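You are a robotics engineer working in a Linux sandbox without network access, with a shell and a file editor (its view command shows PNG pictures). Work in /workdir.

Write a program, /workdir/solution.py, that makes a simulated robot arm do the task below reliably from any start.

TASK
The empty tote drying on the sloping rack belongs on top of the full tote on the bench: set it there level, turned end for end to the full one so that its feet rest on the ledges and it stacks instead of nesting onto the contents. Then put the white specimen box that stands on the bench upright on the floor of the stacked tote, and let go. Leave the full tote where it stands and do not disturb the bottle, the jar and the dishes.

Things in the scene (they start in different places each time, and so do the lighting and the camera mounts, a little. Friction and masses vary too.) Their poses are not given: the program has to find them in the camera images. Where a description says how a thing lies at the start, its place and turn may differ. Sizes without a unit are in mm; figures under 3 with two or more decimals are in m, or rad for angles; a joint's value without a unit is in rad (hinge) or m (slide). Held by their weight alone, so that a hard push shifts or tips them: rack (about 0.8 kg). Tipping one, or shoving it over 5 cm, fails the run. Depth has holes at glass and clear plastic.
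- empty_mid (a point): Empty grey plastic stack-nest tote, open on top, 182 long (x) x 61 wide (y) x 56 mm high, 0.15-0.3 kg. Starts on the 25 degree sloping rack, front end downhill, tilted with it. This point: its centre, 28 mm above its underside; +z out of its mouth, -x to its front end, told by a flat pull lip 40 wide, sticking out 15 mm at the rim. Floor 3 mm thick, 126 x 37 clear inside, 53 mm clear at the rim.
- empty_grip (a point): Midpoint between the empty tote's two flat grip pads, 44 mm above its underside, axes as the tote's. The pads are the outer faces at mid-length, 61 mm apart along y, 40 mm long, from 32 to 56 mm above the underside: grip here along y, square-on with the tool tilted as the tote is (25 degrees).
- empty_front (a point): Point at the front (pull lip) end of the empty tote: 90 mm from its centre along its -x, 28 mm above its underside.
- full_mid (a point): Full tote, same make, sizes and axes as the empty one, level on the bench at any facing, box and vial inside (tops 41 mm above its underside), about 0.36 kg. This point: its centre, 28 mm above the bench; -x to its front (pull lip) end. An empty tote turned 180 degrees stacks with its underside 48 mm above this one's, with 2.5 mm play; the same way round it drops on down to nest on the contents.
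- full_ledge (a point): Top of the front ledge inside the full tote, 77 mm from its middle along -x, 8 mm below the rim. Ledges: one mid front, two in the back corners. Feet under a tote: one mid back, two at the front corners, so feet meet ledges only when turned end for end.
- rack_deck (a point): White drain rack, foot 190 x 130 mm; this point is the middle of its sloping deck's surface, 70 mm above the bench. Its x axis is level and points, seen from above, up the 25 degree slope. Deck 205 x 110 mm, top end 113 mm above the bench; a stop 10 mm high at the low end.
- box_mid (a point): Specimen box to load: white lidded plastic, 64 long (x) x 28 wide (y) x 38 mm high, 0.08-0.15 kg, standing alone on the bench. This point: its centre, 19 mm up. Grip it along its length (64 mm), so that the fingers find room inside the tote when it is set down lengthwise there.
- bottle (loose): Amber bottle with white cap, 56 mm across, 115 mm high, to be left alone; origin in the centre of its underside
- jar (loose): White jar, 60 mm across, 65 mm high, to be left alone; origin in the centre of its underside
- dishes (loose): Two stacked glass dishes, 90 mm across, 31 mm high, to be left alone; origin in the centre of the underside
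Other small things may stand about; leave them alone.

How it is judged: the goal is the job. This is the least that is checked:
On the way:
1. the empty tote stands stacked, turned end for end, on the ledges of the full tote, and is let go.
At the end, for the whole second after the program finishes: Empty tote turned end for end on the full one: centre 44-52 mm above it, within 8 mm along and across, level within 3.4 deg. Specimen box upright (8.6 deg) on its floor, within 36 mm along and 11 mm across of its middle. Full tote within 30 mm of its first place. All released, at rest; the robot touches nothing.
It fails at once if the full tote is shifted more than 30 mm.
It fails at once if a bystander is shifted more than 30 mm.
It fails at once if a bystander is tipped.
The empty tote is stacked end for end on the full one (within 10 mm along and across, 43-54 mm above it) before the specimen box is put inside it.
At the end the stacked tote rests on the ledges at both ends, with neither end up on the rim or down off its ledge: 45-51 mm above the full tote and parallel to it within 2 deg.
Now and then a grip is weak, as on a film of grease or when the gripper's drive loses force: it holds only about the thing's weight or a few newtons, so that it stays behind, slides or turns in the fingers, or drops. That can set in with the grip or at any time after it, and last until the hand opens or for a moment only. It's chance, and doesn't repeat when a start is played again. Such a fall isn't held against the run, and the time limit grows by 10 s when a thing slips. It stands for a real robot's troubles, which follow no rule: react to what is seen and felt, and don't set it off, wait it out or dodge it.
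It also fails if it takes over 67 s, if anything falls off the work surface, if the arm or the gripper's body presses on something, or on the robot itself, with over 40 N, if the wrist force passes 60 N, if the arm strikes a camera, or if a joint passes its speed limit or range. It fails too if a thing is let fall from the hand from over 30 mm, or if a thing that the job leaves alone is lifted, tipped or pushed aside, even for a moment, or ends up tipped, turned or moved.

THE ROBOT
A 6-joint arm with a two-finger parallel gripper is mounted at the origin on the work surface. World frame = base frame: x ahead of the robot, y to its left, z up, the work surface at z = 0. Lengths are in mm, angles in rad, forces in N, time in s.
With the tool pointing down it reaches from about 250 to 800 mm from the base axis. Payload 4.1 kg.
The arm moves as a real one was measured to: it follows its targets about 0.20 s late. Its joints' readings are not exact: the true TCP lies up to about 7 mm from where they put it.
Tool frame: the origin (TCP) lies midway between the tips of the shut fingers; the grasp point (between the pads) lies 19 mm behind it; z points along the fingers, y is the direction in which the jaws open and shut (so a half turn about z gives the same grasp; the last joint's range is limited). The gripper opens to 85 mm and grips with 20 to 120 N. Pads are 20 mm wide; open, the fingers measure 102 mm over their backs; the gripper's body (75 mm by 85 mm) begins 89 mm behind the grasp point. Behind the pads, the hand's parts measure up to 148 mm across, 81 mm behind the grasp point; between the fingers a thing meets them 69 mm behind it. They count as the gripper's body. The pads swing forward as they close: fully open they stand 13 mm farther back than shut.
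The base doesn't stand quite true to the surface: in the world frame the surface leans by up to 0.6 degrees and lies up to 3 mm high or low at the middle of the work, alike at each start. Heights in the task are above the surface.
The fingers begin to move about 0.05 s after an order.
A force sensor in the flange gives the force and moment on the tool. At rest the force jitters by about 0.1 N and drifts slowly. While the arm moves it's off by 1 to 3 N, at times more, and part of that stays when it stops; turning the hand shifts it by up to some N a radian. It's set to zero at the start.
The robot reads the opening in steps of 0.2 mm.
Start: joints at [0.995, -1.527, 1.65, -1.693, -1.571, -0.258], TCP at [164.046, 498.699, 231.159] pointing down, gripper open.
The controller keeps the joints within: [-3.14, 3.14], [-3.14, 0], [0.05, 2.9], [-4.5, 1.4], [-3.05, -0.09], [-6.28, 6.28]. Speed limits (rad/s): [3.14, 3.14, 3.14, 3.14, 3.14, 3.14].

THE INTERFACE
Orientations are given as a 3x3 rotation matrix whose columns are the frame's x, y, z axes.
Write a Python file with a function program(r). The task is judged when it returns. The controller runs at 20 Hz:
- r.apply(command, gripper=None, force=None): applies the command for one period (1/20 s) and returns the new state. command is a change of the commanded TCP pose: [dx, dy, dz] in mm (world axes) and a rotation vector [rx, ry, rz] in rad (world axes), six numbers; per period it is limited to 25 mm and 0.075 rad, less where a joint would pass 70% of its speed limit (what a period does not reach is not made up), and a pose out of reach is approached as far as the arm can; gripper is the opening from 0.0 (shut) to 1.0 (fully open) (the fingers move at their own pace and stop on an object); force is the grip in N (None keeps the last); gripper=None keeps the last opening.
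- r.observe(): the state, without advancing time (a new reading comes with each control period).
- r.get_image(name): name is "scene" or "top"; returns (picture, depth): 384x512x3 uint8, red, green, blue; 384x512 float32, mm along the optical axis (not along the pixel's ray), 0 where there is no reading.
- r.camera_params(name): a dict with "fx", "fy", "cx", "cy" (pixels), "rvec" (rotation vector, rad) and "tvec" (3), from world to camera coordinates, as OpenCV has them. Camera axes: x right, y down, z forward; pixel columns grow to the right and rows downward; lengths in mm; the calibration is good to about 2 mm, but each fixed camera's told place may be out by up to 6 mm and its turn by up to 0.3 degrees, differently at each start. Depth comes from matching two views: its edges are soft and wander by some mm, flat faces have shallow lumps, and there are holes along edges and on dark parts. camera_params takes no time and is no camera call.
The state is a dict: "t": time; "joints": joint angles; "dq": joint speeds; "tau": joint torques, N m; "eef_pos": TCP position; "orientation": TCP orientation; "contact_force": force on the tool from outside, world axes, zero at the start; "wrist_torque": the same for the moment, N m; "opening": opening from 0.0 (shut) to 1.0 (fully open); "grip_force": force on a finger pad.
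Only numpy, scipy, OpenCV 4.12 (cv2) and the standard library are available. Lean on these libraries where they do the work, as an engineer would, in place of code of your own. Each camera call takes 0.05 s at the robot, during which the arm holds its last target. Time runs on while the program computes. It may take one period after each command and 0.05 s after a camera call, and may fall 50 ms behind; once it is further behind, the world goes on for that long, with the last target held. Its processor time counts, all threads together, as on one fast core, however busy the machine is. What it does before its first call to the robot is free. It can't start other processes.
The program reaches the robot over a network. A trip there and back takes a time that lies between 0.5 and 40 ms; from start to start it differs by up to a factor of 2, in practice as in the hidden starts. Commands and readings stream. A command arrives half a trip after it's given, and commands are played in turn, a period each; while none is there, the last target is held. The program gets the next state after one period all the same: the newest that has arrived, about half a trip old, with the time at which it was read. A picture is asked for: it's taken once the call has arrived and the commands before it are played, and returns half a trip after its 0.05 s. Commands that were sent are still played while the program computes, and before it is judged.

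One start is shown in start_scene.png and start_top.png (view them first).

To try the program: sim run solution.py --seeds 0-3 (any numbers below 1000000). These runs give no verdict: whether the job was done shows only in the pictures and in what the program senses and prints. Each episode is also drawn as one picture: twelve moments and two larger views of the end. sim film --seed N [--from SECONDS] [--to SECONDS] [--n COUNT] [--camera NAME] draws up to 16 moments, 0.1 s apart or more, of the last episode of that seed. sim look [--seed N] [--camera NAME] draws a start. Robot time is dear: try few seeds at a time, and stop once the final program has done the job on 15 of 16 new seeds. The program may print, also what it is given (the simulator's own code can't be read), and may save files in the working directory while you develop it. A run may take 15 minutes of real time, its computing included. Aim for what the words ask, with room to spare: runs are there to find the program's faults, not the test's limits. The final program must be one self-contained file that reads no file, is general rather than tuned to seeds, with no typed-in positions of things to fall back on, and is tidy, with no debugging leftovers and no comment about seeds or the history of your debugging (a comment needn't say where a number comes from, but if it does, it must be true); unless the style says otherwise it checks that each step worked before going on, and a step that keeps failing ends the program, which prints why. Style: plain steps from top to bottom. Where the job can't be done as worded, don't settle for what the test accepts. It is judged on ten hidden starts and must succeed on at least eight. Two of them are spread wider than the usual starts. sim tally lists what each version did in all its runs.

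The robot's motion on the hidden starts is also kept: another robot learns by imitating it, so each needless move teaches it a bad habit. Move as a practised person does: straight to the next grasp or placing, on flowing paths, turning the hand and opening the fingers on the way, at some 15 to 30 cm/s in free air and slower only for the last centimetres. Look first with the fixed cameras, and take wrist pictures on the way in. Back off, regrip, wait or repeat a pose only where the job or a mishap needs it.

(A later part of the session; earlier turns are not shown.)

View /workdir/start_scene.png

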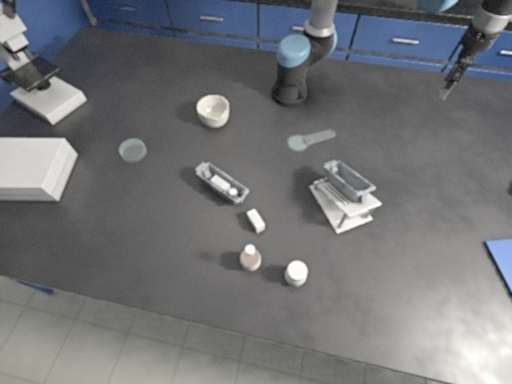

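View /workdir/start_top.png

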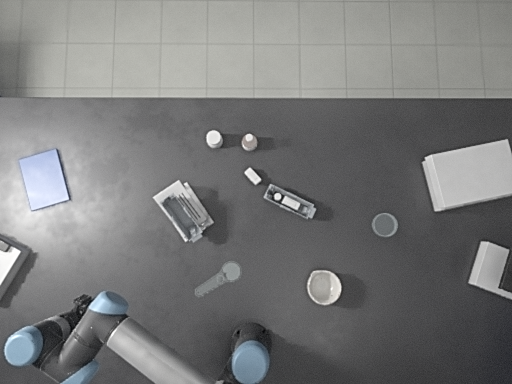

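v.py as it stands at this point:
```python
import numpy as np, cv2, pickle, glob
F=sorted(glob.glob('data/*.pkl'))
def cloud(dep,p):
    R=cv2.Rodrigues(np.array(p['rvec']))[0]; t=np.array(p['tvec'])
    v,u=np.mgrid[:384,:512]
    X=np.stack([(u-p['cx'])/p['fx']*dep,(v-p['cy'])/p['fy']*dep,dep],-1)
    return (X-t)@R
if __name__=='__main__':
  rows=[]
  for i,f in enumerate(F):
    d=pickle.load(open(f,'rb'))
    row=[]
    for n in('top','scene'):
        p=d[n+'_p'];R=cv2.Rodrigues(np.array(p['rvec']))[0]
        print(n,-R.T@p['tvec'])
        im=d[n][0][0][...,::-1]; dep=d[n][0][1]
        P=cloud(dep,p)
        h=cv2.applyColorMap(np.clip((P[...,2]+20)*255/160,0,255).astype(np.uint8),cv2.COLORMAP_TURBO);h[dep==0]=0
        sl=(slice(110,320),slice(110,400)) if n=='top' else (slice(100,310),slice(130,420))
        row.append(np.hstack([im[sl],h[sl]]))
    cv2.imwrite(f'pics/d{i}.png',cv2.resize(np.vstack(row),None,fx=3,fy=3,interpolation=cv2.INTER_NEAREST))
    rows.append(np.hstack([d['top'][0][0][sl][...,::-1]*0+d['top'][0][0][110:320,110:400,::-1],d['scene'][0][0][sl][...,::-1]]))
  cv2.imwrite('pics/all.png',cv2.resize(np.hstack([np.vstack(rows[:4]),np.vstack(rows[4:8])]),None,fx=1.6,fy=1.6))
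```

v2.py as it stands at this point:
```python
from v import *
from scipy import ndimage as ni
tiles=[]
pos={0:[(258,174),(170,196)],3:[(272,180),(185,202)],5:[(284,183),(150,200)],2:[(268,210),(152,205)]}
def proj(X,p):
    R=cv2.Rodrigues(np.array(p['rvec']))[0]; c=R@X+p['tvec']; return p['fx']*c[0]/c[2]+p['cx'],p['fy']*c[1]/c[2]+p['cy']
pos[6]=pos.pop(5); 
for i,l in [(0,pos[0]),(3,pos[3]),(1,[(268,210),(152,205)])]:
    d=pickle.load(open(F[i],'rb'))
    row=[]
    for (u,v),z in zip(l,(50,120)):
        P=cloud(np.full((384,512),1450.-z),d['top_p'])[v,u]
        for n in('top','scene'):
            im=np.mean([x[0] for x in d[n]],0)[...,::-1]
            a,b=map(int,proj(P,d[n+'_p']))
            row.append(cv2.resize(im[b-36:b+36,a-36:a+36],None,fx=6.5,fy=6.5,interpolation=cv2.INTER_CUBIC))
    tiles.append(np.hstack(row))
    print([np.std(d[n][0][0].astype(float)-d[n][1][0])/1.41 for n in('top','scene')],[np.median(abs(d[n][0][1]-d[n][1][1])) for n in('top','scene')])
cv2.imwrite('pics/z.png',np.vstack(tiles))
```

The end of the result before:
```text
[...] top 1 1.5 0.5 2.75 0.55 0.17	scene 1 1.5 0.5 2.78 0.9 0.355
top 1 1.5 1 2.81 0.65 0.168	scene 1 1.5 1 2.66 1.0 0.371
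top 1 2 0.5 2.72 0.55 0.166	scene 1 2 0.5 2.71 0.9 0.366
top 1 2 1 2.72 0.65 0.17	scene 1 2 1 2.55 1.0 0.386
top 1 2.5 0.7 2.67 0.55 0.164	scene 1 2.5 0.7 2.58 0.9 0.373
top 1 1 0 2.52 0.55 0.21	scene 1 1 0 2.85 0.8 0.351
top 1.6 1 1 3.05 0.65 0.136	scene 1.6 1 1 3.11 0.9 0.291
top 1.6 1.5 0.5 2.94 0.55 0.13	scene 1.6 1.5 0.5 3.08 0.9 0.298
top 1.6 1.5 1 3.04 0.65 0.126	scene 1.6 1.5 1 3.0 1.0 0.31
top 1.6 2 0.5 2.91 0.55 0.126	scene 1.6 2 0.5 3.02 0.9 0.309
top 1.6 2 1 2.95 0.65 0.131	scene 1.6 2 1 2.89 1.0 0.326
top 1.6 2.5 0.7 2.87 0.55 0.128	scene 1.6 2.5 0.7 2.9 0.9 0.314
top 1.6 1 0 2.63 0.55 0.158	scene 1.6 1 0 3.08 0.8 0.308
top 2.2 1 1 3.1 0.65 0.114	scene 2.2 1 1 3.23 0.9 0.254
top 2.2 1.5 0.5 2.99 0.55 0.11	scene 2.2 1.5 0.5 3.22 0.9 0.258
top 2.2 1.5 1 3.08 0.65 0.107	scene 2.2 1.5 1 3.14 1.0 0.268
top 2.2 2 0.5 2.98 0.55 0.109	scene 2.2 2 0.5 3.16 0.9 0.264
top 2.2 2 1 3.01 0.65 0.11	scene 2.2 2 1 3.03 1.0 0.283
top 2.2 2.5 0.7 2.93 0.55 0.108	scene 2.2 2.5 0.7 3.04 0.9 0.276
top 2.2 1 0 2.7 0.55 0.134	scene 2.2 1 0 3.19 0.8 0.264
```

```bash
cd /workdir; mkdir -p log; cat > lib.py <<'E'
import numpy as np
import cv2
from numpy.lib.stride_tricks import sliding_window_view
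from scipy.ndimage import uniform_filter1d
from scipy.spatial.transform import Rotation as Rot
from scipy.special import ndtr

cv2.setNumThreads(1)
DT = 0.05
UP = np.array([0.0, 0.0, 1.0])
MID = np.array([500.0, 0.0, 0.0])
SLOPE = np.radians(25)
RIM = 56.0

def pose(p=(0, 0, 0), rotvec=(0, 0, 0)):
    T = np.eye(4)
    T[:3, :3] = Rot.from_rotvec(rotvec).as_matrix()
    T[:3, 3] = p
    return T
inv=np.linalg.inv
def carry(T, points):
    return np.asarray(points, float) @ T[:3, :3].T + T[:3, 3]
def yaw(T): return np.arctan2(T[1,0],T[0,0])
HALF_TURN = pose(rotvec=(0, 0, np.pi))
DOWN = pose(rotvec=(np.pi, 0, 0))
BLUR = {"top": 0.65, "scene": 0.92}

class Camera:
    def __init__(self, r, name):
        p = r.camera_params(name)
        self.r, self.name = r, name
        self.f, self.c = np.array([p["fx"], p["fy"]]), np.array([p["cx"], p["cy"]])
        self.R = Rot.from_rotvec(p["rvec"]).as_matrix()
        self.origin = -self.R.T @ p["tvec"]
        v, u = np.mgrid[:384, :512]
        self.rays = np.dstack([(u - self.c[0]) / self.f[0], (v - self.c[1]) / self.f[1], np.ones(u.shape)])

    def shoot(self, frames=1):
        shots = [self.r.get_image(self.name) for _ in range(frames)]
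        depths = np.array([d for _, d in shots])
        self.depth = (depths.sum(0) / np.maximum((depths > 0).sum(0), 1)).astype(np.float32)
        grey = np.mean([cv2.cvtColor(im.astype(np.float32), cv2.COLOR_RGB2GRAY) for im, _ in shots], 0)
        soft = grey
        for _ in range(5):
            soft = (grey + cv2.GaussianBlur(soft, (0, 0), 1.2)) / 2
        self.light = 200 * cv2.pow(soft / 200, 2.2)

    def cloud(self, stride=1):
        d = self.depth[::stride, ::stride]
        return (self.rays[::stride, ::stride] * d[..., None])[d > 0] @ self.R + self.origin

    def project(self, points):
        c = (points - self.origin) @ self.R.T
        return c[..., :2] / c[..., 2:] * self.f + self.c

    def bench_plane(self):
        P = self.cloud(3) - MID
        P = P[(abs(P) < [350, 500, 30]).all(1)]
        A, keep = np.c_[P[:, :2], np.ones(len(P))], slice(None)
        for _ in range(4):
            c = np.linalg.lstsq(A[keep], P[keep, 2], rcond=None)[0]
            error = P[:, 2] - A @ c
            keep = abs(error) < 2.5 * error[keep].std()
        normal = np.array([-c[0], -c[1], 1]) / np.hypot(1, np.hypot(*c[:2]))
        return normal, (self.origin - MID - c[2] * UP) @ normal

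def level_cameras(cams):
    planes = [cam.bench_plane() for cam in cams]
    normal = np.mean([n for n, _ in planes], 0)
    bench = pose(MID, np.cross(UP, normal)) @ pose(-MID)
    for cam, (n, height) in zip(cams, planes):
        cam.R = cam.R @ Rot.from_rotvec(np.cross(UP, n)).as_matrix()
        cam.origin = np.r_[carry(inv(bench), cam.origin)[:2], height]
    return bench

CELL, CORNER, GRID = 5.0, np.array([150.0, -620.0]), (150, 250)
def height_map(cams):
    maps = []
    for cam in cams:
        P = cam.cloud()
        ij = np.round((P[:, :2] - CORNER) / CELL).astype(int)
        keep = ((ij >= 0) & (ij < GRID)).all(1) & (P[:, 2] < 200)
        H = np.full(GRID, -99.0)
        np.maximum.at(H, tuple(ij[keep].T), P[keep, 2])
        H = np.where(H > -99, H, cv2.dilate(H, np.ones((3, 3))))
        maps.append(np.where(H > -99, H, np.nan))
    return np.nan_to_num(np.fmin(*maps)).clip(0).astype(np.float32)

def patch(x, y, x0, x1, hw): return (x > x0) & (x < x1) & (abs(y) < hw)
def full_shape(x, y): return 36.0 * patch(x, y, -97, 97, 30), patch(x, y, -110, 110, 44)
def box_shape(x, y): return 35.0 * patch(x, y, -32, 32, 14), patch(x, y, -46, 46, 28)
def racked_shape(x, y):
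    tote = patch(x, y, -105, 70, 30)
    deck = (70 + np.tan(SLOPE) * x) * (tote | patch(x, y, -90, 93, 55))
    return deck + tote * np.where(patch(x, y, -75, 55, 18), 12, 36), patch(x, y, -95, 90, 38)

def match(H, shape, radius, turn):
    n = int(radius / CELL)
    u, v = np.mgrid[-n:n + 1, -n:n + 1] * CELL
    found = []
    for a in np.arange(0, turn, np.radians(10)):
        h, w = shape(u * np.cos(a) + v * np.sin(a), v * np.cos(a) - u * np.sin(a))
        h, w = cv2.GaussianBlur(h, (0, 0), 0.8), w / w.sum()
        error = cv2.filter2D(H * H, -1, w) - 2 * cv2.filter2D(H, -1, w * h) + (w * h * h).sum()
        ij = np.unravel_index(error.argmin(), GRID)
        found.append((error[ij], *(CORNER + CELL * np.array(ij)), a))
    error, x, y, a = min(found)
    return pose((x, y, 0), (0, 0, a)), np.sqrt(error)

def mirrored(rows):
    E = np.array(rows, float)
    return np.vstack([E, E * [1, -1, 1, -1, 1, -1, 1]])
WIDE=40
TOTE_EDGES = mirrored([(a, 29.5, b, 29.5, 0, 1, 3) for a, b in ((-84, -64), (-64, -44), (-44, -24), (24, 47), (47, 70))]
    + [(-17, 30.5, 0, 30.5, 0, 1, 5.5), (0, 30.5, 17, 30.5, 0, 1, 5.5), (72,29.5,86,29.5,0,1,5),
       (91, 0, 91, 8, 1, 0, 3), (91, 13, 91, 24, 1, 0, 7), (-106, 0, -106, 8, -1, 0, 18), (-106, 8, -106, 15, -1, 0, 18),
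       (-102,20,-96,20,0,1,WIDE)])
BOX_EDGES = mirrored([(-26, 14, -9, 14, 0, 1, 28), (-9, 14, 9, 14, 0, 1, 28), (9, 14, 26, 14, 0, 1, 28),
                      (32, 0, 32, 9, 1, 0, WIDE), (-32, 0, -32, 9, -1, 0, WIDE)])
STEP, WINDOW, RANGE = 0.2, 11, 35

def edge_scores(cam, T, E, bright):
    along = np.linspace(0.06, 0.94, 8)[:, None]
    P = E[:, None, 0:2] * (1 - along) + E[:, None, 2:4] * along
    P = np.dstack([P, np.zeros(P.shape[:2])])
    mid = P.mean(1)
    U, U0 = cam.project(carry(T, P)), cam.project(carry(T, mid))
    normal = (U[:, -1] - U[:, 0])[:, ::-1] * [1, -1]
    normal /= np.linalg.norm(normal, axis=1, keepdims=True)
    def shift(T2, points): return ((cam.project(carry(T2, points)) - U0) * normal).sum(1)
    scale = shift(T, mid + np.c_[E[:, 4:6], np.zeros(len(E))])
    normal *= np.sign(scale)[:, None]
    width, thin = (E[:, 6] * abs(scale))[:, None], E[:, 6:] < 10
    centre = -thin * width / 2
    d = np.arange(-RANGE - WINDOW, RANGE + WINDOW + 1) * STEP + centre
    samples = (U[:, :, None] + (d[..., None] * normal[:, None])[:, None]).astype(np.float32)
    profile = cv2.remap(cam.light, samples.reshape(-1, d.shape[1], 2), None, cv2.INTER_CUBIC)
    seen = sliding_window_view(profile.reshape(len(E), 8, -1).mean(1), 2 * WINDOW + 1, axis=1)
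    d = d[:, RANGE:-RANGE]
    outer, inner = ndtr(d / BLUR[cam.name]), ndtr((-d - width) / BLUR[cam.name])
    A = np.dstack([outer, 1 - outer - inner, inner])
    prior, b = (1.5, bright) if bright else (0, 0)
    level = (seen @ A + [0, prior * b, 0]) @ inv(A.transpose(0, 2, 1) @ A + np.diag([0, prior, 1e-4]))
    misfit = ((seen - level @ A.transpose(0, 2, 1)) ** 2).mean(-1) + prior * (level[..., 1] - b) ** 2 / d.shape[1]
    score = np.log((seen.var(-1) + 25) / (misfit + 25)).clip(0)
    out, top, inside = level[..., 0], level[..., 1], level[..., 2] * thin
    score *= top > (np.minimum(out,level[...,2]+1e3*~thin) if bright else np.maximum(out, inside))
    depth = cv2.remap(cam.depth, U.astype(np.float32), None, cv2.INTER_NEAREST)
    expected = (carry(T, P) - cam.origin) @ cam.R[2]
    visible = ((depth > 0) & (depth < expected - 45)).mean(1) < 0.3
    J = np.stack([shift(T @ nudge(e), mid) for e in np.eye(6)], 1) / STEP
    return score[visible], J[visible]

def nudge(d): return pose(d[:3], np.asarray(d[3:]) / 100)

def fit_edges(cams, T, E, height, span, bright=None):
    T = T @ pose((0, 0, height))
    tables = [edge_scores(cam, T, E, bright and bright[cam.name]) for cam in cams]
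    score, J = (np.vstack(t) for t in zip(*tables))
    span, rows = np.array(span, float)[:, None], np.arange(len(score))[:, None]
    rng = np.random.default_rng(0)
    D = rng.uniform(-1, 1, (6, 3000)) * span
    for k in range(9):
        s = np.clip(J @ D + RANGE, 0, 2 * RANGE - 1e-6)
        i = s.astype(int)
        total = (score[rows, i] * (i + 1 - s) + score[rows, i + 1] * (s - i)).sum(0)
        best = D[:, np.argsort(-total)[:20]]
        D = np.c_[best, np.repeat(best, 15, 1) + rng.normal(size=(6, 300)) * 2 * 0.68 ** k].clip(-span, span)
    return T @ nudge(best[:, 0]) @ pose((0, 0, -height)), total.max() / max(len(score), 8)

def lip_brightness(cam, T):
    U = cam.project(carry(T, [[(-97, y, RIM) for y in (-8, -4, 0, 4, 8)]]))
    return float(cv2.remap(cam.light, U.astype(np.float32), None, cv2.INTER_LINEAR).mean())

def survey(cams):
    H = height_map(cams)
    rough, e = match(H, full_shape, 120, np.pi)
    fits = [fit_edges(cams[:1], rough @ turn @ pose((7, 0, 0)), TOTE_EDGES, RIM, (16, 16, 0, 0, 0, 12)) for turn in (np.eye(4), HALF_TURN)]
    s0=[f[1] for f in fits]
    full = max(fits, key=lambda f: f[1])[0]
    bright, seen = {}, []
    for cam in cams:
        T = fit_edges([cam], full, TOTE_EDGES, RIM, (16, 16, 0, 0, 0, 3))[0]
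        bright[cam.name] = lip_brightness(cam, T)
        seen.append(fit_edges([cam], T, TOTE_EDGES, RIM, (3, 3, 0, 0, 0, 2), bright)[0])
    full = seen[0].copy(); full[:3, 3] = (seen[0][:3, 3] + seen[1][:3, 3]) / 2
    for cam, T in zip(cams, seen):
        cam.origin += full[:3, 3] - T[:3, 3]
    box, e2 = match(H, box_shape, 56, np.pi)
    box, s1 = fit_edges(cams, box, BOX_EDGES, 38, (9, 9, 0, 0, 0, 14))
    box, s1 = fit_edges(cams[:1], box, BOX_EDGES, 38, (3, 3, 0, 0, 0, 6))
    empty, e3 = match(H, racked_shape, 120, 2 * np.pi)
    empty = e0 = empty @ pose((0, 0, 70), (0, -SLOPE, 0))
    empty, s2 = fit_edges(cams, empty, TOTE_EDGES, RIM, (20, 20, 0, 0, 0, 16))
    empty[2,3]=70
    empty = pose(empty[:3,3],(0,0,yaw(empty)))@pose(rotvec=(0,-SLOPE,0))
    empty, s2 = fit_edges(cams, empty, TOTE_EDGES, RIM, (10, 6, 8, 0, 0, 5))
    b2={c.name:lip_brightness(c,empty) for c in cams}
    empty, s3 = fit_edges(cams, empty, TOTE_EDGES, RIM, (4, 4, 4, 3, 3, 3),b2)
    info=np.r_[e,e2,e3,s0,s1,s2,s3,(inv(e0)@empty)[:3,3],empty[2,3],np.degrees(np.arcsin(empty[2,:2])),np.degrees(yaw(inv(e0)@empty))]
    return full, box, empty, bright, H, info
E
cat > t1.py <<'E'
from lib import *
import pickle,glob,time
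class R:
    def __init__(s,d): s.d=d;s.k=0
    def camera_params(s,n): return s.d[n+'_p']
    def get_image(s,n): s.k+=1;return s.d[n][s.k%len(s.d[n])]
def draw(cam,im,items,c,hs=45,k=4):
    a,b=cam.project(c).round().astype(int);im=np.pad(im,((60,60),(60,60),(0,0)))
    t=cv2.resize(im[b-hs+60:b+hs+60,a-hs+60:a+hs+60,::-1],None,fx=k,fy=k,interpolation=cv2.INTER_CUBIC)
    for T,E,z in items:
        for e in E:
            p=(cam.project(carry(T,[[*e[:2],z],[*e[2:4],z]]))-[a-hs,b-hs]+.5)*k-.5
            cv2.line(t,*map(tuple,(p*16).round().astype(int)),(0,0,255),1,cv2.LINE_AA,4)
    return t
np.set_printoptions(linewidth=200,suppress=True,precision=1)
if __name__=='__main__':
  tiles=[]
  for i,f in enumerate(sorted(glob.glob('data/*.pkl'))):
    d=pickle.load(open(f,'rb'));r=R(d);t=time.process_time()
    cams=[Camera(r,n) for n in BLUR]
    for c in cams:c.shoot(2)
    level_cameras(cams);full,box,empty,bright,H,info=survey(cams)
    print(i,info,round(time.process_time()-t,2))
    tiles.append(np.hstack([draw(c,d[c.name][0][0],[(empty,TOTE_EDGES,56)],carry(empty,[0,0,50]),36,3) for c in cams]))
  cv2.imwrite('pics/z.png',np.vstack([np.hstack(tiles[i:i+4]) for i in range(0,32,4)]))
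E
OPENBLAS_NUM_THREADS=1 python3 t1.py
```

View /workdir/pics/z.png

```text
Traceback (most recent call last):
  File "/workdir/t1.py", line 22, in <module>
    level_cameras(cams);full,box,empty,bright,H,info=survey(cams)
                                                     ~~~~~~^^^^^^
  File "/workdir/lib.py", line 178, in survey
    fits = [fit_edges(cams[:1], rough @ turn @ pose((7, 0, 0)), TOTE_EDGES, RIM, (16, 16, 0, 0, 0, 12)) for turn in (np.eye(4), HALF_TURN)]
            ~~~~~~~~~^^^^^^^^^^^^^^^^^^^^^^^^^^^^^^^^^^^^^^^^^^^^^^^^^^^^^^^^^^^^^^^^^^^^^^^^^^^^^^^^^^
  File "/workdir/lib.py", line 158, in fit_edges
    tables = [edge_scores(cam, T, E, bright and bright[cam.name]) for cam in cams]
              ~~~~~~~~~~~^^^^^^^^^^^^^^^^^^^^^^^^^^^^^^^^^^^^^^^^
  File "/workdir/lib.py", line 134, in edge_scores
    centre = -thin * width / 2
             ^^^^^
TypeError: The numpy boolean negative, the `-` operator, is not supported, use the `~` operator or the logical_not function instead.
```

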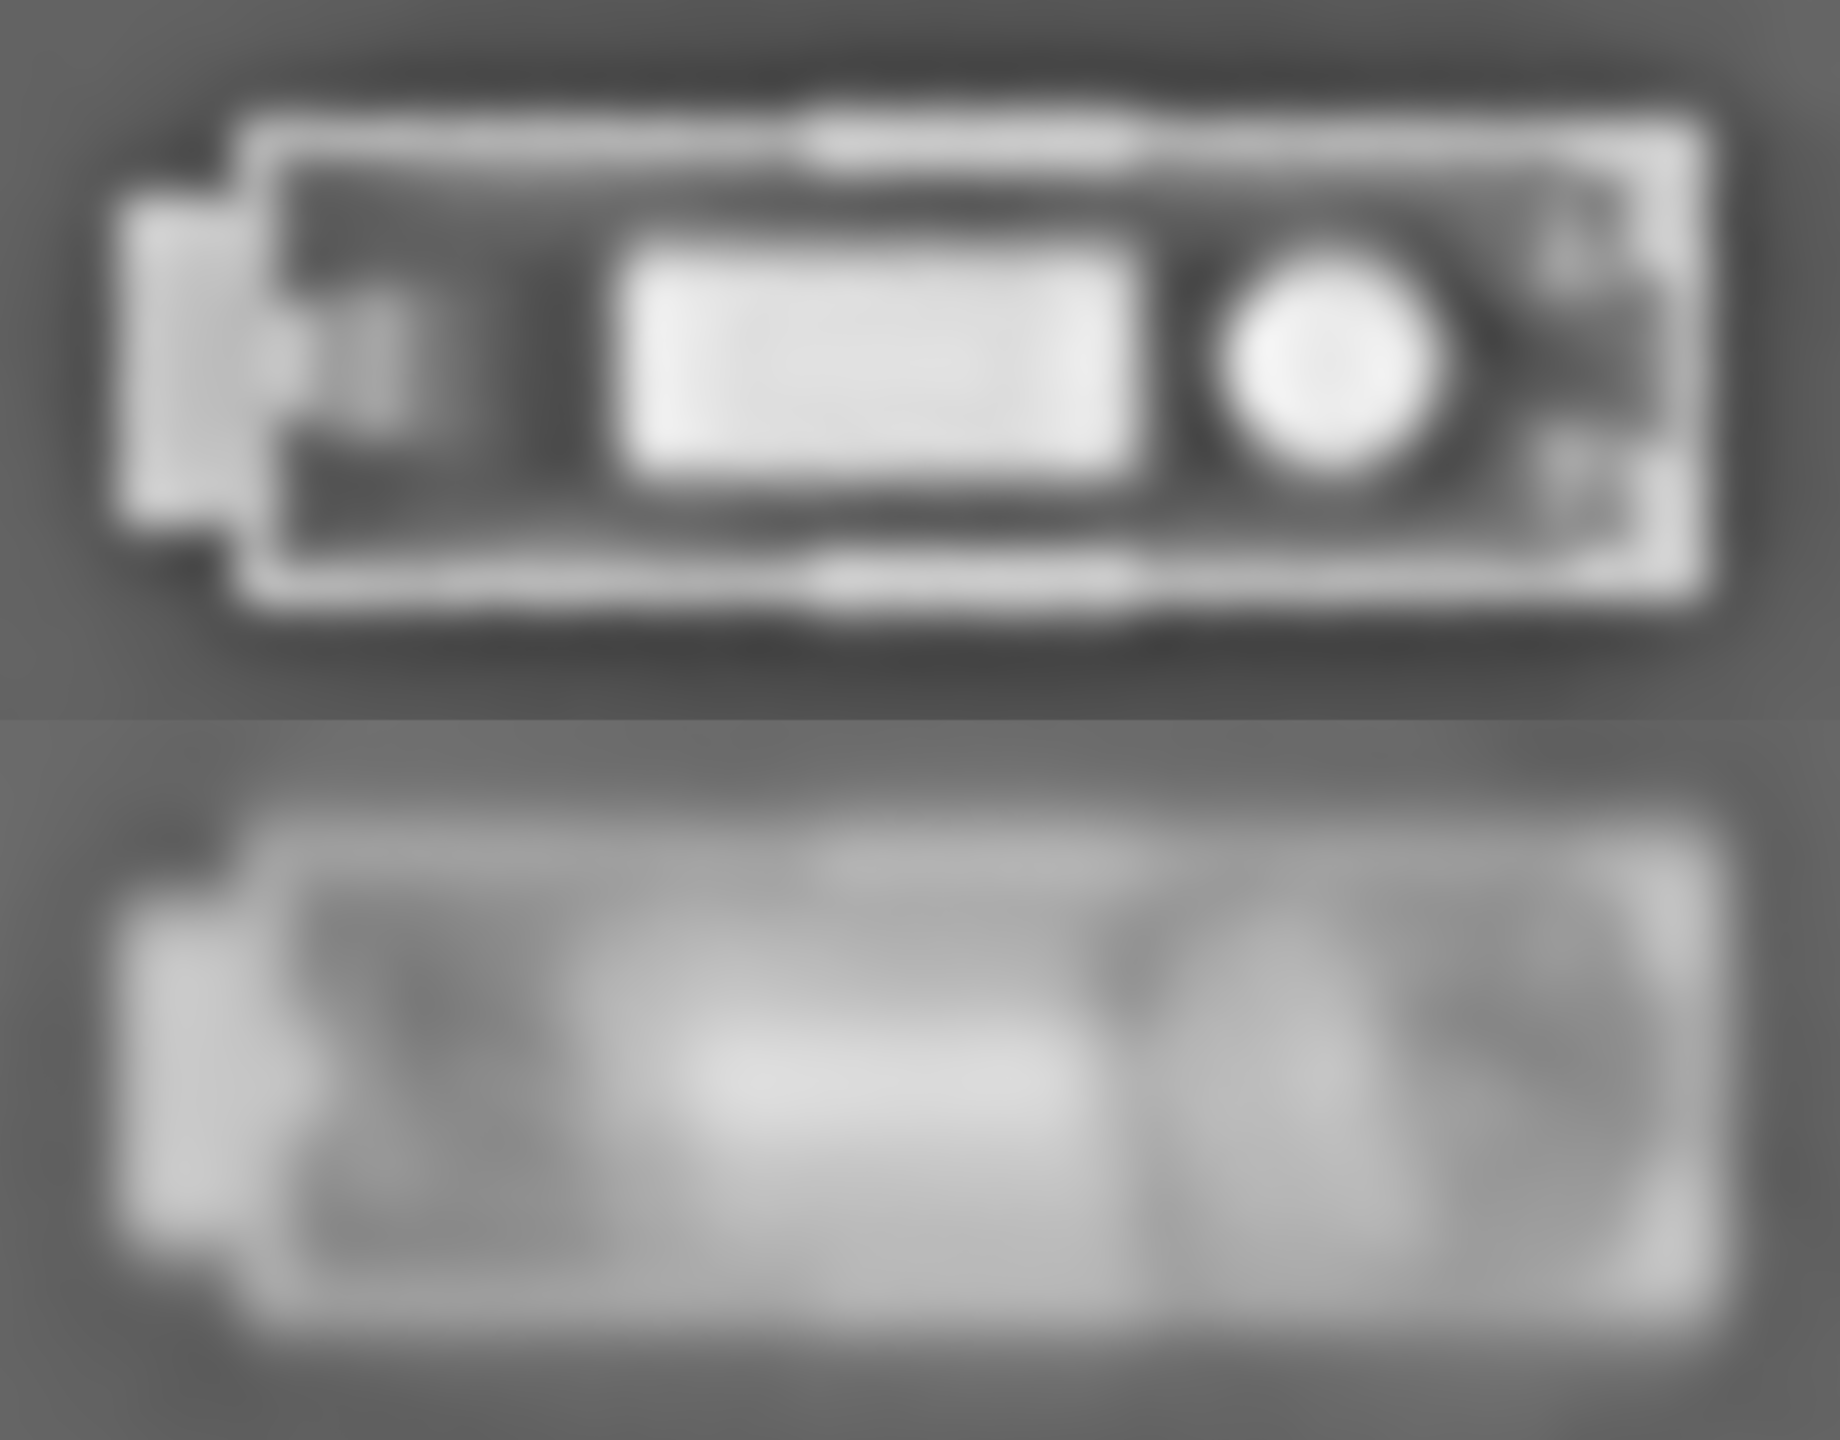

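```bash
cd /workdir; sed -i 's/centre = -thin \* width \/ 2/centre = -width \/ 2 * thin/' lib.py; OPENBLAS_NUM_THREADS=1 python3 t1.py
```

View /workdir/pics/z.png

```text
0 [12.1  5.6 13.   3.6  2.4  4.   2.9  2.7  4.6 -6.   2.3 74.  26.2  1.6 -1.5] 0.52
1 [13.7  5.1 14.6  2.7  3.3  3.9  2.7  3.2  1.9 -3.7  2.  72.7 25.8  1.6  1.3] 0.5
2 [ 11.9   5.5  13.2   2.8   3.5   4.6   2.1   3.1   4.3 -12.3   2.5  74.1  25.5   0.4  -1.8] 0.48
3 [ 12.4   4.1  13.8   3.3   2.5   4.2   2.6   3.3   4.9 -10.9   1.8  73.7  25.5   0.7  -3. ] 0.46
4 [12.3  4.2 14.3  3.4  2.6  5.1  2.6  2.5  9.5 -7.8  2.9 76.6 26.  -0.8  1.3] 0.48
5 [12.6  5.5 14.5  2.5  3.5  3.9  2.9  2.9  8.3 -5.6  2.6 75.9 25.7  1.1 -5.8] 0.48
6 [13.4  5.7 18.5  2.6  3.2  4.5  2.7  3.2 -0.8 -0.2 -0.8 68.9 25.6  0.3  4. ] 0.47
7 [13.1  6.  13.2  2.4  2.9  4.7  3.1  2.4 11.4 -8.6 -0.3 74.6 26.5 -0.2 -1.4] 0.46
8 [12.7  5.8 15.   3.   3.9  4.4  2.6  3.1 -0.3 -4.1  5.2 74.6 26.6  0.5 -3.7] 0.46
9 [ 12.1   4.7  20.3   2.9   3.4   4.3   2.4   2.9   6.4 -23.5   0.2  72.9  25.6  -0.3 -12. ] 0.47
10 [14.   7.9 13.   2.8  3.2  4.9  2.9  2.8  9.6 -4.1  4.9 78.4 25.8  1.1 -0.6] 0.48
11 [12.8  6.1 14.5  2.9  3.6  4.1  2.7  2.7  5.3 -1.5  1.3 73.4 25.8  1.7  2.5] 0.48
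12 [12.1  4.3 17.1  3.5  2.7  4.7  2.2  2.9  4.3 -8.9 -1.3 70.6 25.9  0.2 -4.7] 0.47
13 [10.7  4.4 18.7  3.3  2.4  4.9  1.8  2.6 -1.4 -1.4  1.  70.3 26.7  1.3 -1.8] 0.47
14 [13.   4.9 13.2  3.1  2.3  3.9  2.3  3.   2.1 -1.9  1.1 71.9 25.8  1.5 -2.8] 0.48
15 [ 11.9   5.2  16.9   3.1   2.4   4.9   2.1   2.6   0.9 -10.2  -2.6  68.   25.6  -2.1   3.3] 0.5
16 [12.4  7.3 13.   3.4  2.5  4.2  2.6  2.8  6.4 -8.2  2.6 75.1 26.1  2.  -1.1] 0.52
17 [12.8  6.6 11.4  2.2  3.1  4.   2.5  3.   1.7 -5.5  0.9 71.6 26.   1.1 -0.9] 0.49
18 [12.   5.  14.5  3.2  2.4  4.5  2.6  2.2  1.5 -4.5  4.8 75.  26.7  0.9  1.3] 0.53
19 [11.5  4.5 17.   2.7  3.5  4.3  2.4  2.4  0.6 -5.2  0.4 70.6 25.4 -1.3  1.2] 0.5
20 [12.   5.3 24.6  2.6  3.1  4.4  2.3  2.8 -1.9 -2.1 -2.8 66.7 25.4 -0.2 -2.5] 0.49
21 [11.2  4.4 13.4  2.8  3.6  4.7  2.8  2.9  5.3 -3.6  0.9 73.1 26.   1.8  0.9] 0.5
22 [13.2  4.7 11.4  2.9  2.2  4.4  1.7  1.9  2.  -2.3  2.3 72.9 26.7 -1.3  0.2] 0.51
23 [12.1  7.2 15.4  2.7  3.4  3.7  2.5  3.1  5.3 -3.6  3.  75.  26.2  1.8  1.1] 0.5
24 [12.4  6.1 17.9  3.5  2.6  3.6  2.7  2.5  7.7 -5.3 -0.  73.2 26.5  1.9  4.2] 0.49
25 [ 13.4   4.7  22.7   3.2   2.5   4.1   2.1   2.6  11.  -22.9   1.   75.6  26.7   2.1 -10.8] 0.53
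26 [11.7  5.5 12.7  3.7  2.7  4.2  2.4  2.9  1.6 -4.3 -2.6 68.4 25.4 -0.9 -2.2] 0.54
27 [12.2  5.5 12.2  2.6  3.5  4.4  2.5  3.  -0.5 -1.5  1.9 71.5 25.1  1.4  3.3] 0.49
28 [12.5  4.7 14.6  3.4  2.7  4.   2.7  2.5  3.5 -3.4 -4.9 67.  25.1 -1.6  4.8] 0.52
29 [12.5  4.8 22.1  3.5  2.4  4.7  2.1  2.5 -4.7  0.2 -6.2 62.4 25.4 -0.7  1. ] 0.54
30 [12.8  5.8 15.   3.5  2.5  4.   2.9  2.5  6.2 -6.4 -0.8 71.9 25.9  1.7 -0.4] 0.57
31 [12.6  8.  13.3  3.3  2.3  3.6  2.3  3.   0.5  0.3  3.1 73.  25.8  1.2  3.3] 0.51
```

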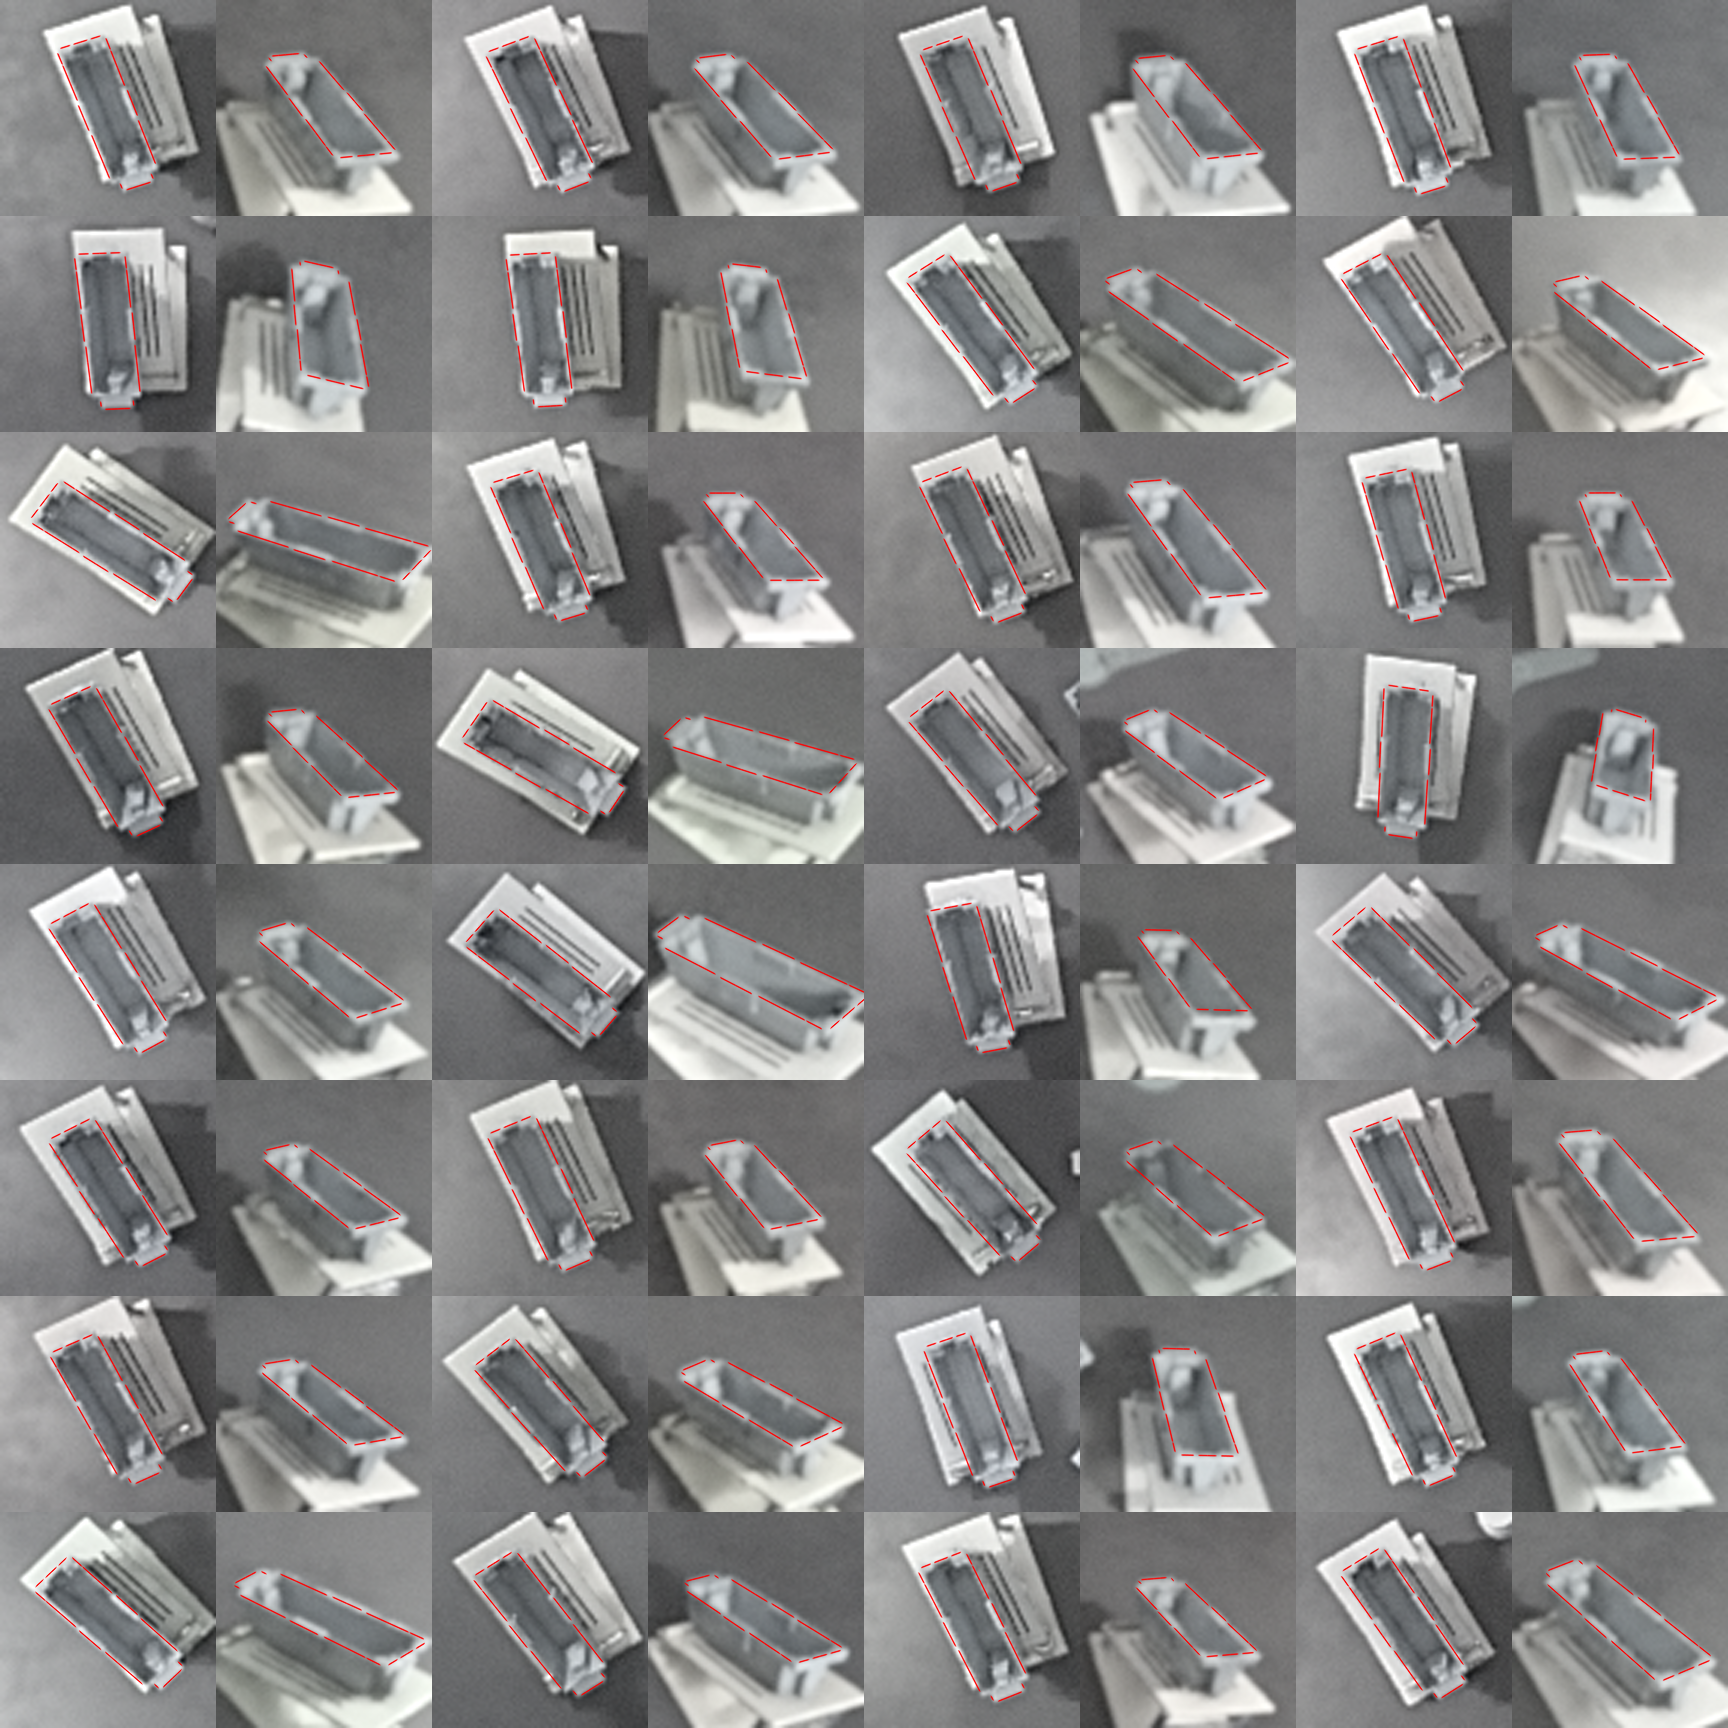

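```bash
cd /workdir; cat > arm.py <<'E'

class Arm:
    def __init__(self, r, bench):
        self.r, self.bench = r, bench
        self.state = r.observe()
        self.target = self.pose()
    def pose(self):
        T = pose(self.state["eef_pos"]); T[:3, :3] = self.state["orientation"]
        return inv(self.bench) @ T
    def gap(self): return 85 * self.state["opening"]
    def send(self, T, gap=None):
        B = self.bench[:3, :3]
        turn = Rot.from_matrix(T[:3, :3] @ self.target[:3, :3].T).as_rotvec()
        self.state = self.r.apply(np.r_[B @ (T[:3, 3] - self.target[:3, 3]), B @ turn], None if gap is None else gap / 85, 60)
        self.target = T
    def hold(self, n, gap=None):
        for _ in range(n): self.send(self.target, gap)
    def move(self, legs, gap=None, stop=None):
        def coords(T):
            z = -T[:3, 2]
            axis = np.cross(UP, z); tilt = axis / np.sinc(np.arccos(min(z[2], 1)) / np.pi)
            return np.r_[T[:3, 3], tilt[:2], yaw(pose(rotvec=-tilt) @ T)]
        K = np.array([coords(T) for T in [self.target] + [l[0] for l in legs]])
        K[:, 5] = np.unwrap(K[:, 5])
        d = np.diff(K, axis=0)
        times = np.r_[0, np.cumsum(np.maximum(np.linalg.norm(d[:, :3], axis=1) / [l[1] for l in legs], np.linalg.norm(d[:, 3:], axis=1) / 1.35))]
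        t = np.arange(-3, times[-1] / DT + 4) * DT
        path = np.array([np.interp(t, times, k) for k in K.T]).T
        for n in (5, 3): path = uniform_filter1d(path, n, axis=0, mode="nearest")
        for c in path[1:]:
            self.send(pose(c[:3], (*c[3:5], 0)) @ pose(rotvec=(0, 0, c[5])) @ DOWN, gap)
            if stop and stop(): return False
        return True
def raised(T,h): return pose((0,0,h))@T
E
cat > rec.py <<'E'

class Rec:
    def __init__(s,r): s.r=r;s.log=[];s.ims=[];s.notes={}
    def apply(s,c,g=None,f=None):
        st=s.r.apply(c,g,f);s.log.append(dict(st,cmd=np.array(c),g=g));return st
    def observe(s): return s.r.observe()
    def camera_params(s,n): return s.r.camera_params(n)
    def get_image(s,n):
        x=s.r.get_image(n);s.ims.append((n,s.r.observe()['t'],x));return x
    def save(s):
        import pickle
        p={n:s.r.camera_params(n) for n in('top','scene')}
        f='/workdir/log/%d.pkl'%abs(p['top']['tvec'][0]*1000)
        pickle.dump(dict(log=s.log,ims=s.ims,p=p,notes=s.notes),open(f,'wb'));print('LOG',f)
E
cat > pr.py <<'E'
def program(r):
    r=Rec(r)
    try: job(r)
    finally: r.save()
def job(r):
    np.set_printoptions(linewidth=200,suppress=True,precision=1)
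    cams=[Camera(r,n) for n in BLUR]
    for c in cams:c.shoot(2)
    bench=level_cameras(cams);full,box,empty,bright,H,info=survey(cams)
    empty=pose(empty[:3,3],(0,0,yaw(empty)))@pose(rotvec=(0,-SLOPE,0))
    r.notes.update(full=full,box=box,empty=empty,bright=bright,cams=[(c.R,c.origin) for c in cams])
    arm=Arm(r,bench);print(arm.state['t'])
    def near(T,G,ref): return G if (T@G)[:3,0]@ref[:3,0]>0 else G@HALF_TURN
    G=near(empty,pose((0,0,44-13.5))@DOWN,arm.target)
    arm.move([(empty@raised(G,70),280),(empty@raised(G,30),150),(empty@G,70)],85)
    arm.hold(3);arm.hold(10,0)
    def look(tag,T):
        for c in cams:c.shoot(1)
        T1,s=fit_edges(cams,T,TOTE_EDGES,RIM,(14,14,10,0,3,2))
        T2,s2=fit_edges(cams,T1,TOTE_EDGES,RIM,(3,3,3,0,3,2),bright)
        r.notes[tag]=(len(r.ims)-2,T,T2,arm.pose())
        D=inv(T)@T2;print(tag,round(arm.state['t'],1),D[:3,3],Rot.from_matrix(D[:3,:3]).as_rotvec(degrees=True),round(s,2),round(s2,2),(inv(T1)@T2)[:3,3],arm.gap(),arm.state['contact_force'],arm.pose()[:3,3]-arm.target[:3,3]);return T2
    look('rack',empty)
    goal=raised(full@HALF_TURN,48)
    arm.move([(empty@raised(G,25),100),(raised(empty@raised(G,25),55),200),(raised(goal@G,95),280),(raised(goal@G,28),150)])
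    arm.hold(7)
    T=look('hover',arm.pose()@inv(G))
    G2=inv(T)@arm.pose()
    arm.move([(raised(goal@G2,20),60)]);arm.hold(7)
    look('hover2',raised(goal,20))
    f0=arm.state['contact_force'][2]
    def stop():
        return arm.state['contact_force'][2]-f0>4
    arm.move([(raised(goal@G2,-5),15)],stop=stop)
    print('contact',(inv(goal)@arm.pose()@inv(G2))[:3,3],(inv(goal)@arm.target@inv(G2))[:3,3])
    arm.send(arm.pose());arm.hold(6)
    print([round(float(l['contact_force'][2]-f0),1) for l in r.log[-25:]])
    look('down',goal)
    arm.hold(6,85)
    Gb=near(box,pose((0,0,6))@pose(rotvec=(0,0,np.pi/2))@DOWN,arm.target)
    arm.move([(raised(arm.target,65),150),(box@raised(Gb,130),280),(box@raised(Gb,45),200),(box@Gb,70)])
    arm.hold(3);arm.hold(10,0)
    T=look('stacked',goal)
    Gp=near(T,Gb,arm.target)
    arm.move([(box@raised(Gb,135),200),(goal@raised(Gp,85),280),(goal@raised(Gp,66),100)]);arm.hold(7)
    look('boxhover',goal)
E
cat lib.py arm.py rec.py pr.py > probe.py; sim run probe.py --seeds 0-3
```

```text
seed 0: ran (17.66 s, 0.58 s of it while the program computed)
  peaks (forces smoothed over 0.04 s; joint_speed as a share of its limit): {'wrist_N': 15.7, 'joint_speed': 0.31}
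  printed:
    0.7833
    rack 4.0 [ 0.7 -1.3 -0.5] [ 0.  -0.   0.2] 2.19 2.25 [-0.3 -0.1 -2.3] 57.350117096018735 [ 2.6 -4.7 11.5] [0.6 0.1 1. ]
    hover 7.0 [ -4.4  -2.  -10.5] [ 0.   1.  -0.6] 2.96 2.87 [-1.3 -2.7 -3. ] 57.350117096018735 [ 5.4 -7.1 -2.1] [-0.1  0.1  0.1]
    hover2 7.8 [-5.6 -2.3 -7.5] [-0.   1.4 -0.5] 3.0 2.65 [-0.5 -1.1 -2. ] 57.350117096018735 [ 6.6 -6.8 -2.6] [-0.2  0.  -0.2]
    contact [0.1 0.  1.4] [ 0.   0.  -1.8]
    [0.7, 0.6, 0.4, 0.3, 0.7, 1.2, 1.0, 0.8, 0.7, 1.2, 0.9, 1.5, 0.9, 0.3, 0.6, 0.5, 2.5, 5.3, 7.3, 8.7, 7.6, 5.8, 5.0, 4.3, 4.3]
    down 9.9 [5.4 2.2 9.7] [-0.  -1.6  0.7] 3.03 2.69 [2.1 0.5 3. ] 57.350117096018735 [ 6.4 -8.1  1.7] [ 0.3 -0.1  0. ]
    stacked 13.6 [1.7 0.  3.4] [-0.  -1.9  0.9] 3.51 3.45 [ 0.8 -0.3  1.1] 61.11639344262295 [ 3.  -3.3 13.8] [ 0.5 -0.3  0.9]
    boxhover 16.2 [2.  0.9 3.4] [-0.  -2.   0.5] 3.54 3.24 [1.4 0.1 1.9] 61.11639344262295 [-2.1  0.7 -0.9] [-0.1 -0.1  0.2]
    LOG /workdir/log/38214.pkl
seed 1: ran (17.08 s, 0.51 s of it while the program computed)
  peaks (forces smoothed over 0.04 s; joint_speed as a share of its limit): {'wrist_N': 19.36, 'joint_speed': 0.6}
  printed:
    0.75
    rack 3.8 [-2.  -4.6  1.3] [0.  2.  1.3] 1.91 1.31 [-3.3 -0.1  0.1] 57.17892271662763 [-7.7 -0.9  6.4] [0.4 0.2 0.9]
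    hover 6.4 [ 4.2  0.5 -5.4] [ 0.  -3.4 -0.3] 2.3 1.55 [ 2.1 -0.3 -0.4] 57.17892271662763 [-4.9  0.  -1.4] [-0.1  0.   0.2]
    hover2 7.3 [-7.8  1.3 -5.6] [-0.   2.7  0.1] 2.36 1.35 [-2.1  0.5 -1.7] 57.17892271662763 [-4.5 -0.9 -1.2] [-0.1  0.  -0.2]
    contact [-0.  -0.1  5.7] [ 0.  -0.   2.7]
    [0.1, 0.1, 0.3, 0.5, 0.4, 0.7, 0.3, -0.6, -0.2, 0.0, 0.6, 0.1, -0.0, 0.3, 0.0, -0.2, 1.3, 9.4, 17.3, 18.2, 12.1, 7.6, 5.0, 3.8, 3.5]
    down 9.1 [-2.3  0.8  0.2] [-0.   0.3 -0. ] 2.53 1.39 [ 3.  -0.7  1.6] 57.17892271662763 [-3.4 -0.1  2.3] [ 0.3 -0.1  0.1]
    stacked 13.0 [-5.2  0.7  6.1] [ 0.   3.1 -0.2] 3.41 3.09 [-1.5  0.  -1.7] 61.28758782201405 [-1.1  4.9 17.8] [ 0.5 -0.6  0.8]
    boxhover 15.7 [ 1.  -0.2 12.9] [-0.   1.3 -0.8] 2.62 1.59 [ 2.8 -0.1  3. ] 61.11639344262295 [ 1.9  2.5 -1.7] [-0.1 -0.1  0. ]
    LOG /workdir/log/16965.pkl
seed 2: ran (17.68 s, 0.43 s of it while the program computed)
  peaks (forces smoothed over 0.04 s; joint_speed as a share of its limit): {'wrist_N': 23.02, 'joint_speed': 0.42}
  printed:
    0.675
    rack 3.6 [ 0.6 -0.5 -2.8] [ 0.  -1.4 -0.6] 2.27 2.35 [ 0.3 -1.   0.2] 57.52131147540983 [-2.8 -2.1  7.9] [0.4 0.3 0.9]
    hover 6.9 [ 4.   3.9 -5.4] [ 0.  -1.1  0.1] 3.02 2.3 [-0.5  0.2 -1.3] 57.52131147540983 [ 0.6  0.2 -2.6] [-0.2  0.1  0.1]
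    hover2 7.8 [-0.2  0.8 -0.3] [-0.   0.3  0.3] 3.04 2.23 [-0.2 -0.1 -0.7] 57.52131147540983 [-0.1  0.3 -3.2] [-0.3  0.2 -0.2]
    contact [-0.  -0.  -0.8] [-0.   0.  -3.8]
    [0.6, 1.1, 0.5, -0.1, 0.7, 0.7, 0.9, 0.3, 0.1, 0.0, 0.4, 1.1, 0.8, 1.0, 0.7, 0.8, 1.3, 16.5, 25.0, 28.1, 19.1, 11.6, 7.2, 5.8, 5.3]
    down 10.0 [-0.  -0.   0.3] [-0.   0.3  0.4] 3.06 2.43 [-0.2 -0.1 -0.5] 57.52131147540983 [ 1.1 -0.4  2.1] [ 0.3 -0.1  0.1]
    stacked 13.9 [-0.   0.7 -0.3] [ 0.  -0.1  0.4] 3.09 2.73 [-0.7 -0.1 -0.9] 61.11639344262295 [-1.8 -0.2 10.2] [ 0.5 -0.2  0.9]
    boxhover 16.2 [ 0.8  0.8 -0.5] [ 0.  -0.7  0.5] 2.76 1.81 [-0.1 -0.  -0.1] 61.11639344262295 [-1.6 -1.6 -1. ] [-0.   0.   0.1]
    LOG /workdir/log/50782.pkl
seed 3: ran (17.83 s, 0.48 s of it while the program computed)
  peaks (forces smoothed over 0.04 s; joint_speed as a share of its limit): {'wrist_N': 14.17, 'joint_speed': 0.29}
  printed:
    0.7333
    rack 3.7 [ 0.5 -6.2 -2.6] [-0.  -1.1 -0.9] 2.18 2.18 [ 0.5 -0.3 -0.5] 57.350117096018735 [-2.2 -3.3  8.4] [0.4 0.2 1. ]
    hover 6.7 [ 1.9 -3.1 -5.4] [-0.  -0.1 -1.2] 3.17 2.92 [ 0.3 -1.   0.3] 57.350117096018735 [-0.2 -2.2 -1.7] [-0.2  0.   0.2]
    hover2 7.6 [ 0.5 -0.5  0.8] [-0.  -0.   0.1] 3.25 2.85 [ 0.3 -2.2 -0.6] 57.350117096018735 [-0.3 -3.3 -2.7] [-0.1  0.  -0.1]
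    contact [-0.1  0.   0.3] [ 0.   0.  -2.5]
    [-0.2, -0.3, -0.3, 0.2, 0.4, 0.3, 0.5, 1.5, 1.4, 0.5, 0.4, 0.4, 0.3, 0.6, 0.8, 1.0, 0.8, 5.4, 15.0, 16.5, 10.1, 6.4, 4.4, 3.5, 3.2]
    down 9.7 [-1.  -0.5 -0.5] [0.  0.5 0. ] 2.83 2.61 [ 0.3 -1.5  0.3] 57.350117096018735 [ 0.3 -2.7  0.5] [ 0.2 -0.   0.1]
    stacked 13.7 [-1.  -1.7  0.4] [-0.   0.6  0.7] 3.73 3.39 [-0.2 -0.4  0.9] 61.11639344262295 [-0.8 -1.1 10.5] [ 0.4 -0.2  0.8]
    boxhover 16.4 [-1.3 -1.3 -0.9] [0.  0.5 0.5] 3.58 3.19 [ 0.2 -0.3  0.5] 61.11639344262295 [-0.4 -1.  -1.4] [-0.1 -0.1  0.1]
    LOG /workdir/log/29676.pkl
seed 0 drawn, picture: /workdir/pics/film_36_0.png
seed 1 drawn, picture: /workdir/pics/film_36_1.png
seed 2 drawn, picture: /workdir/pics/film_36_2.png
seed 3 drawn, picture: /workdir/pics/film_36_3.png
4 run
```

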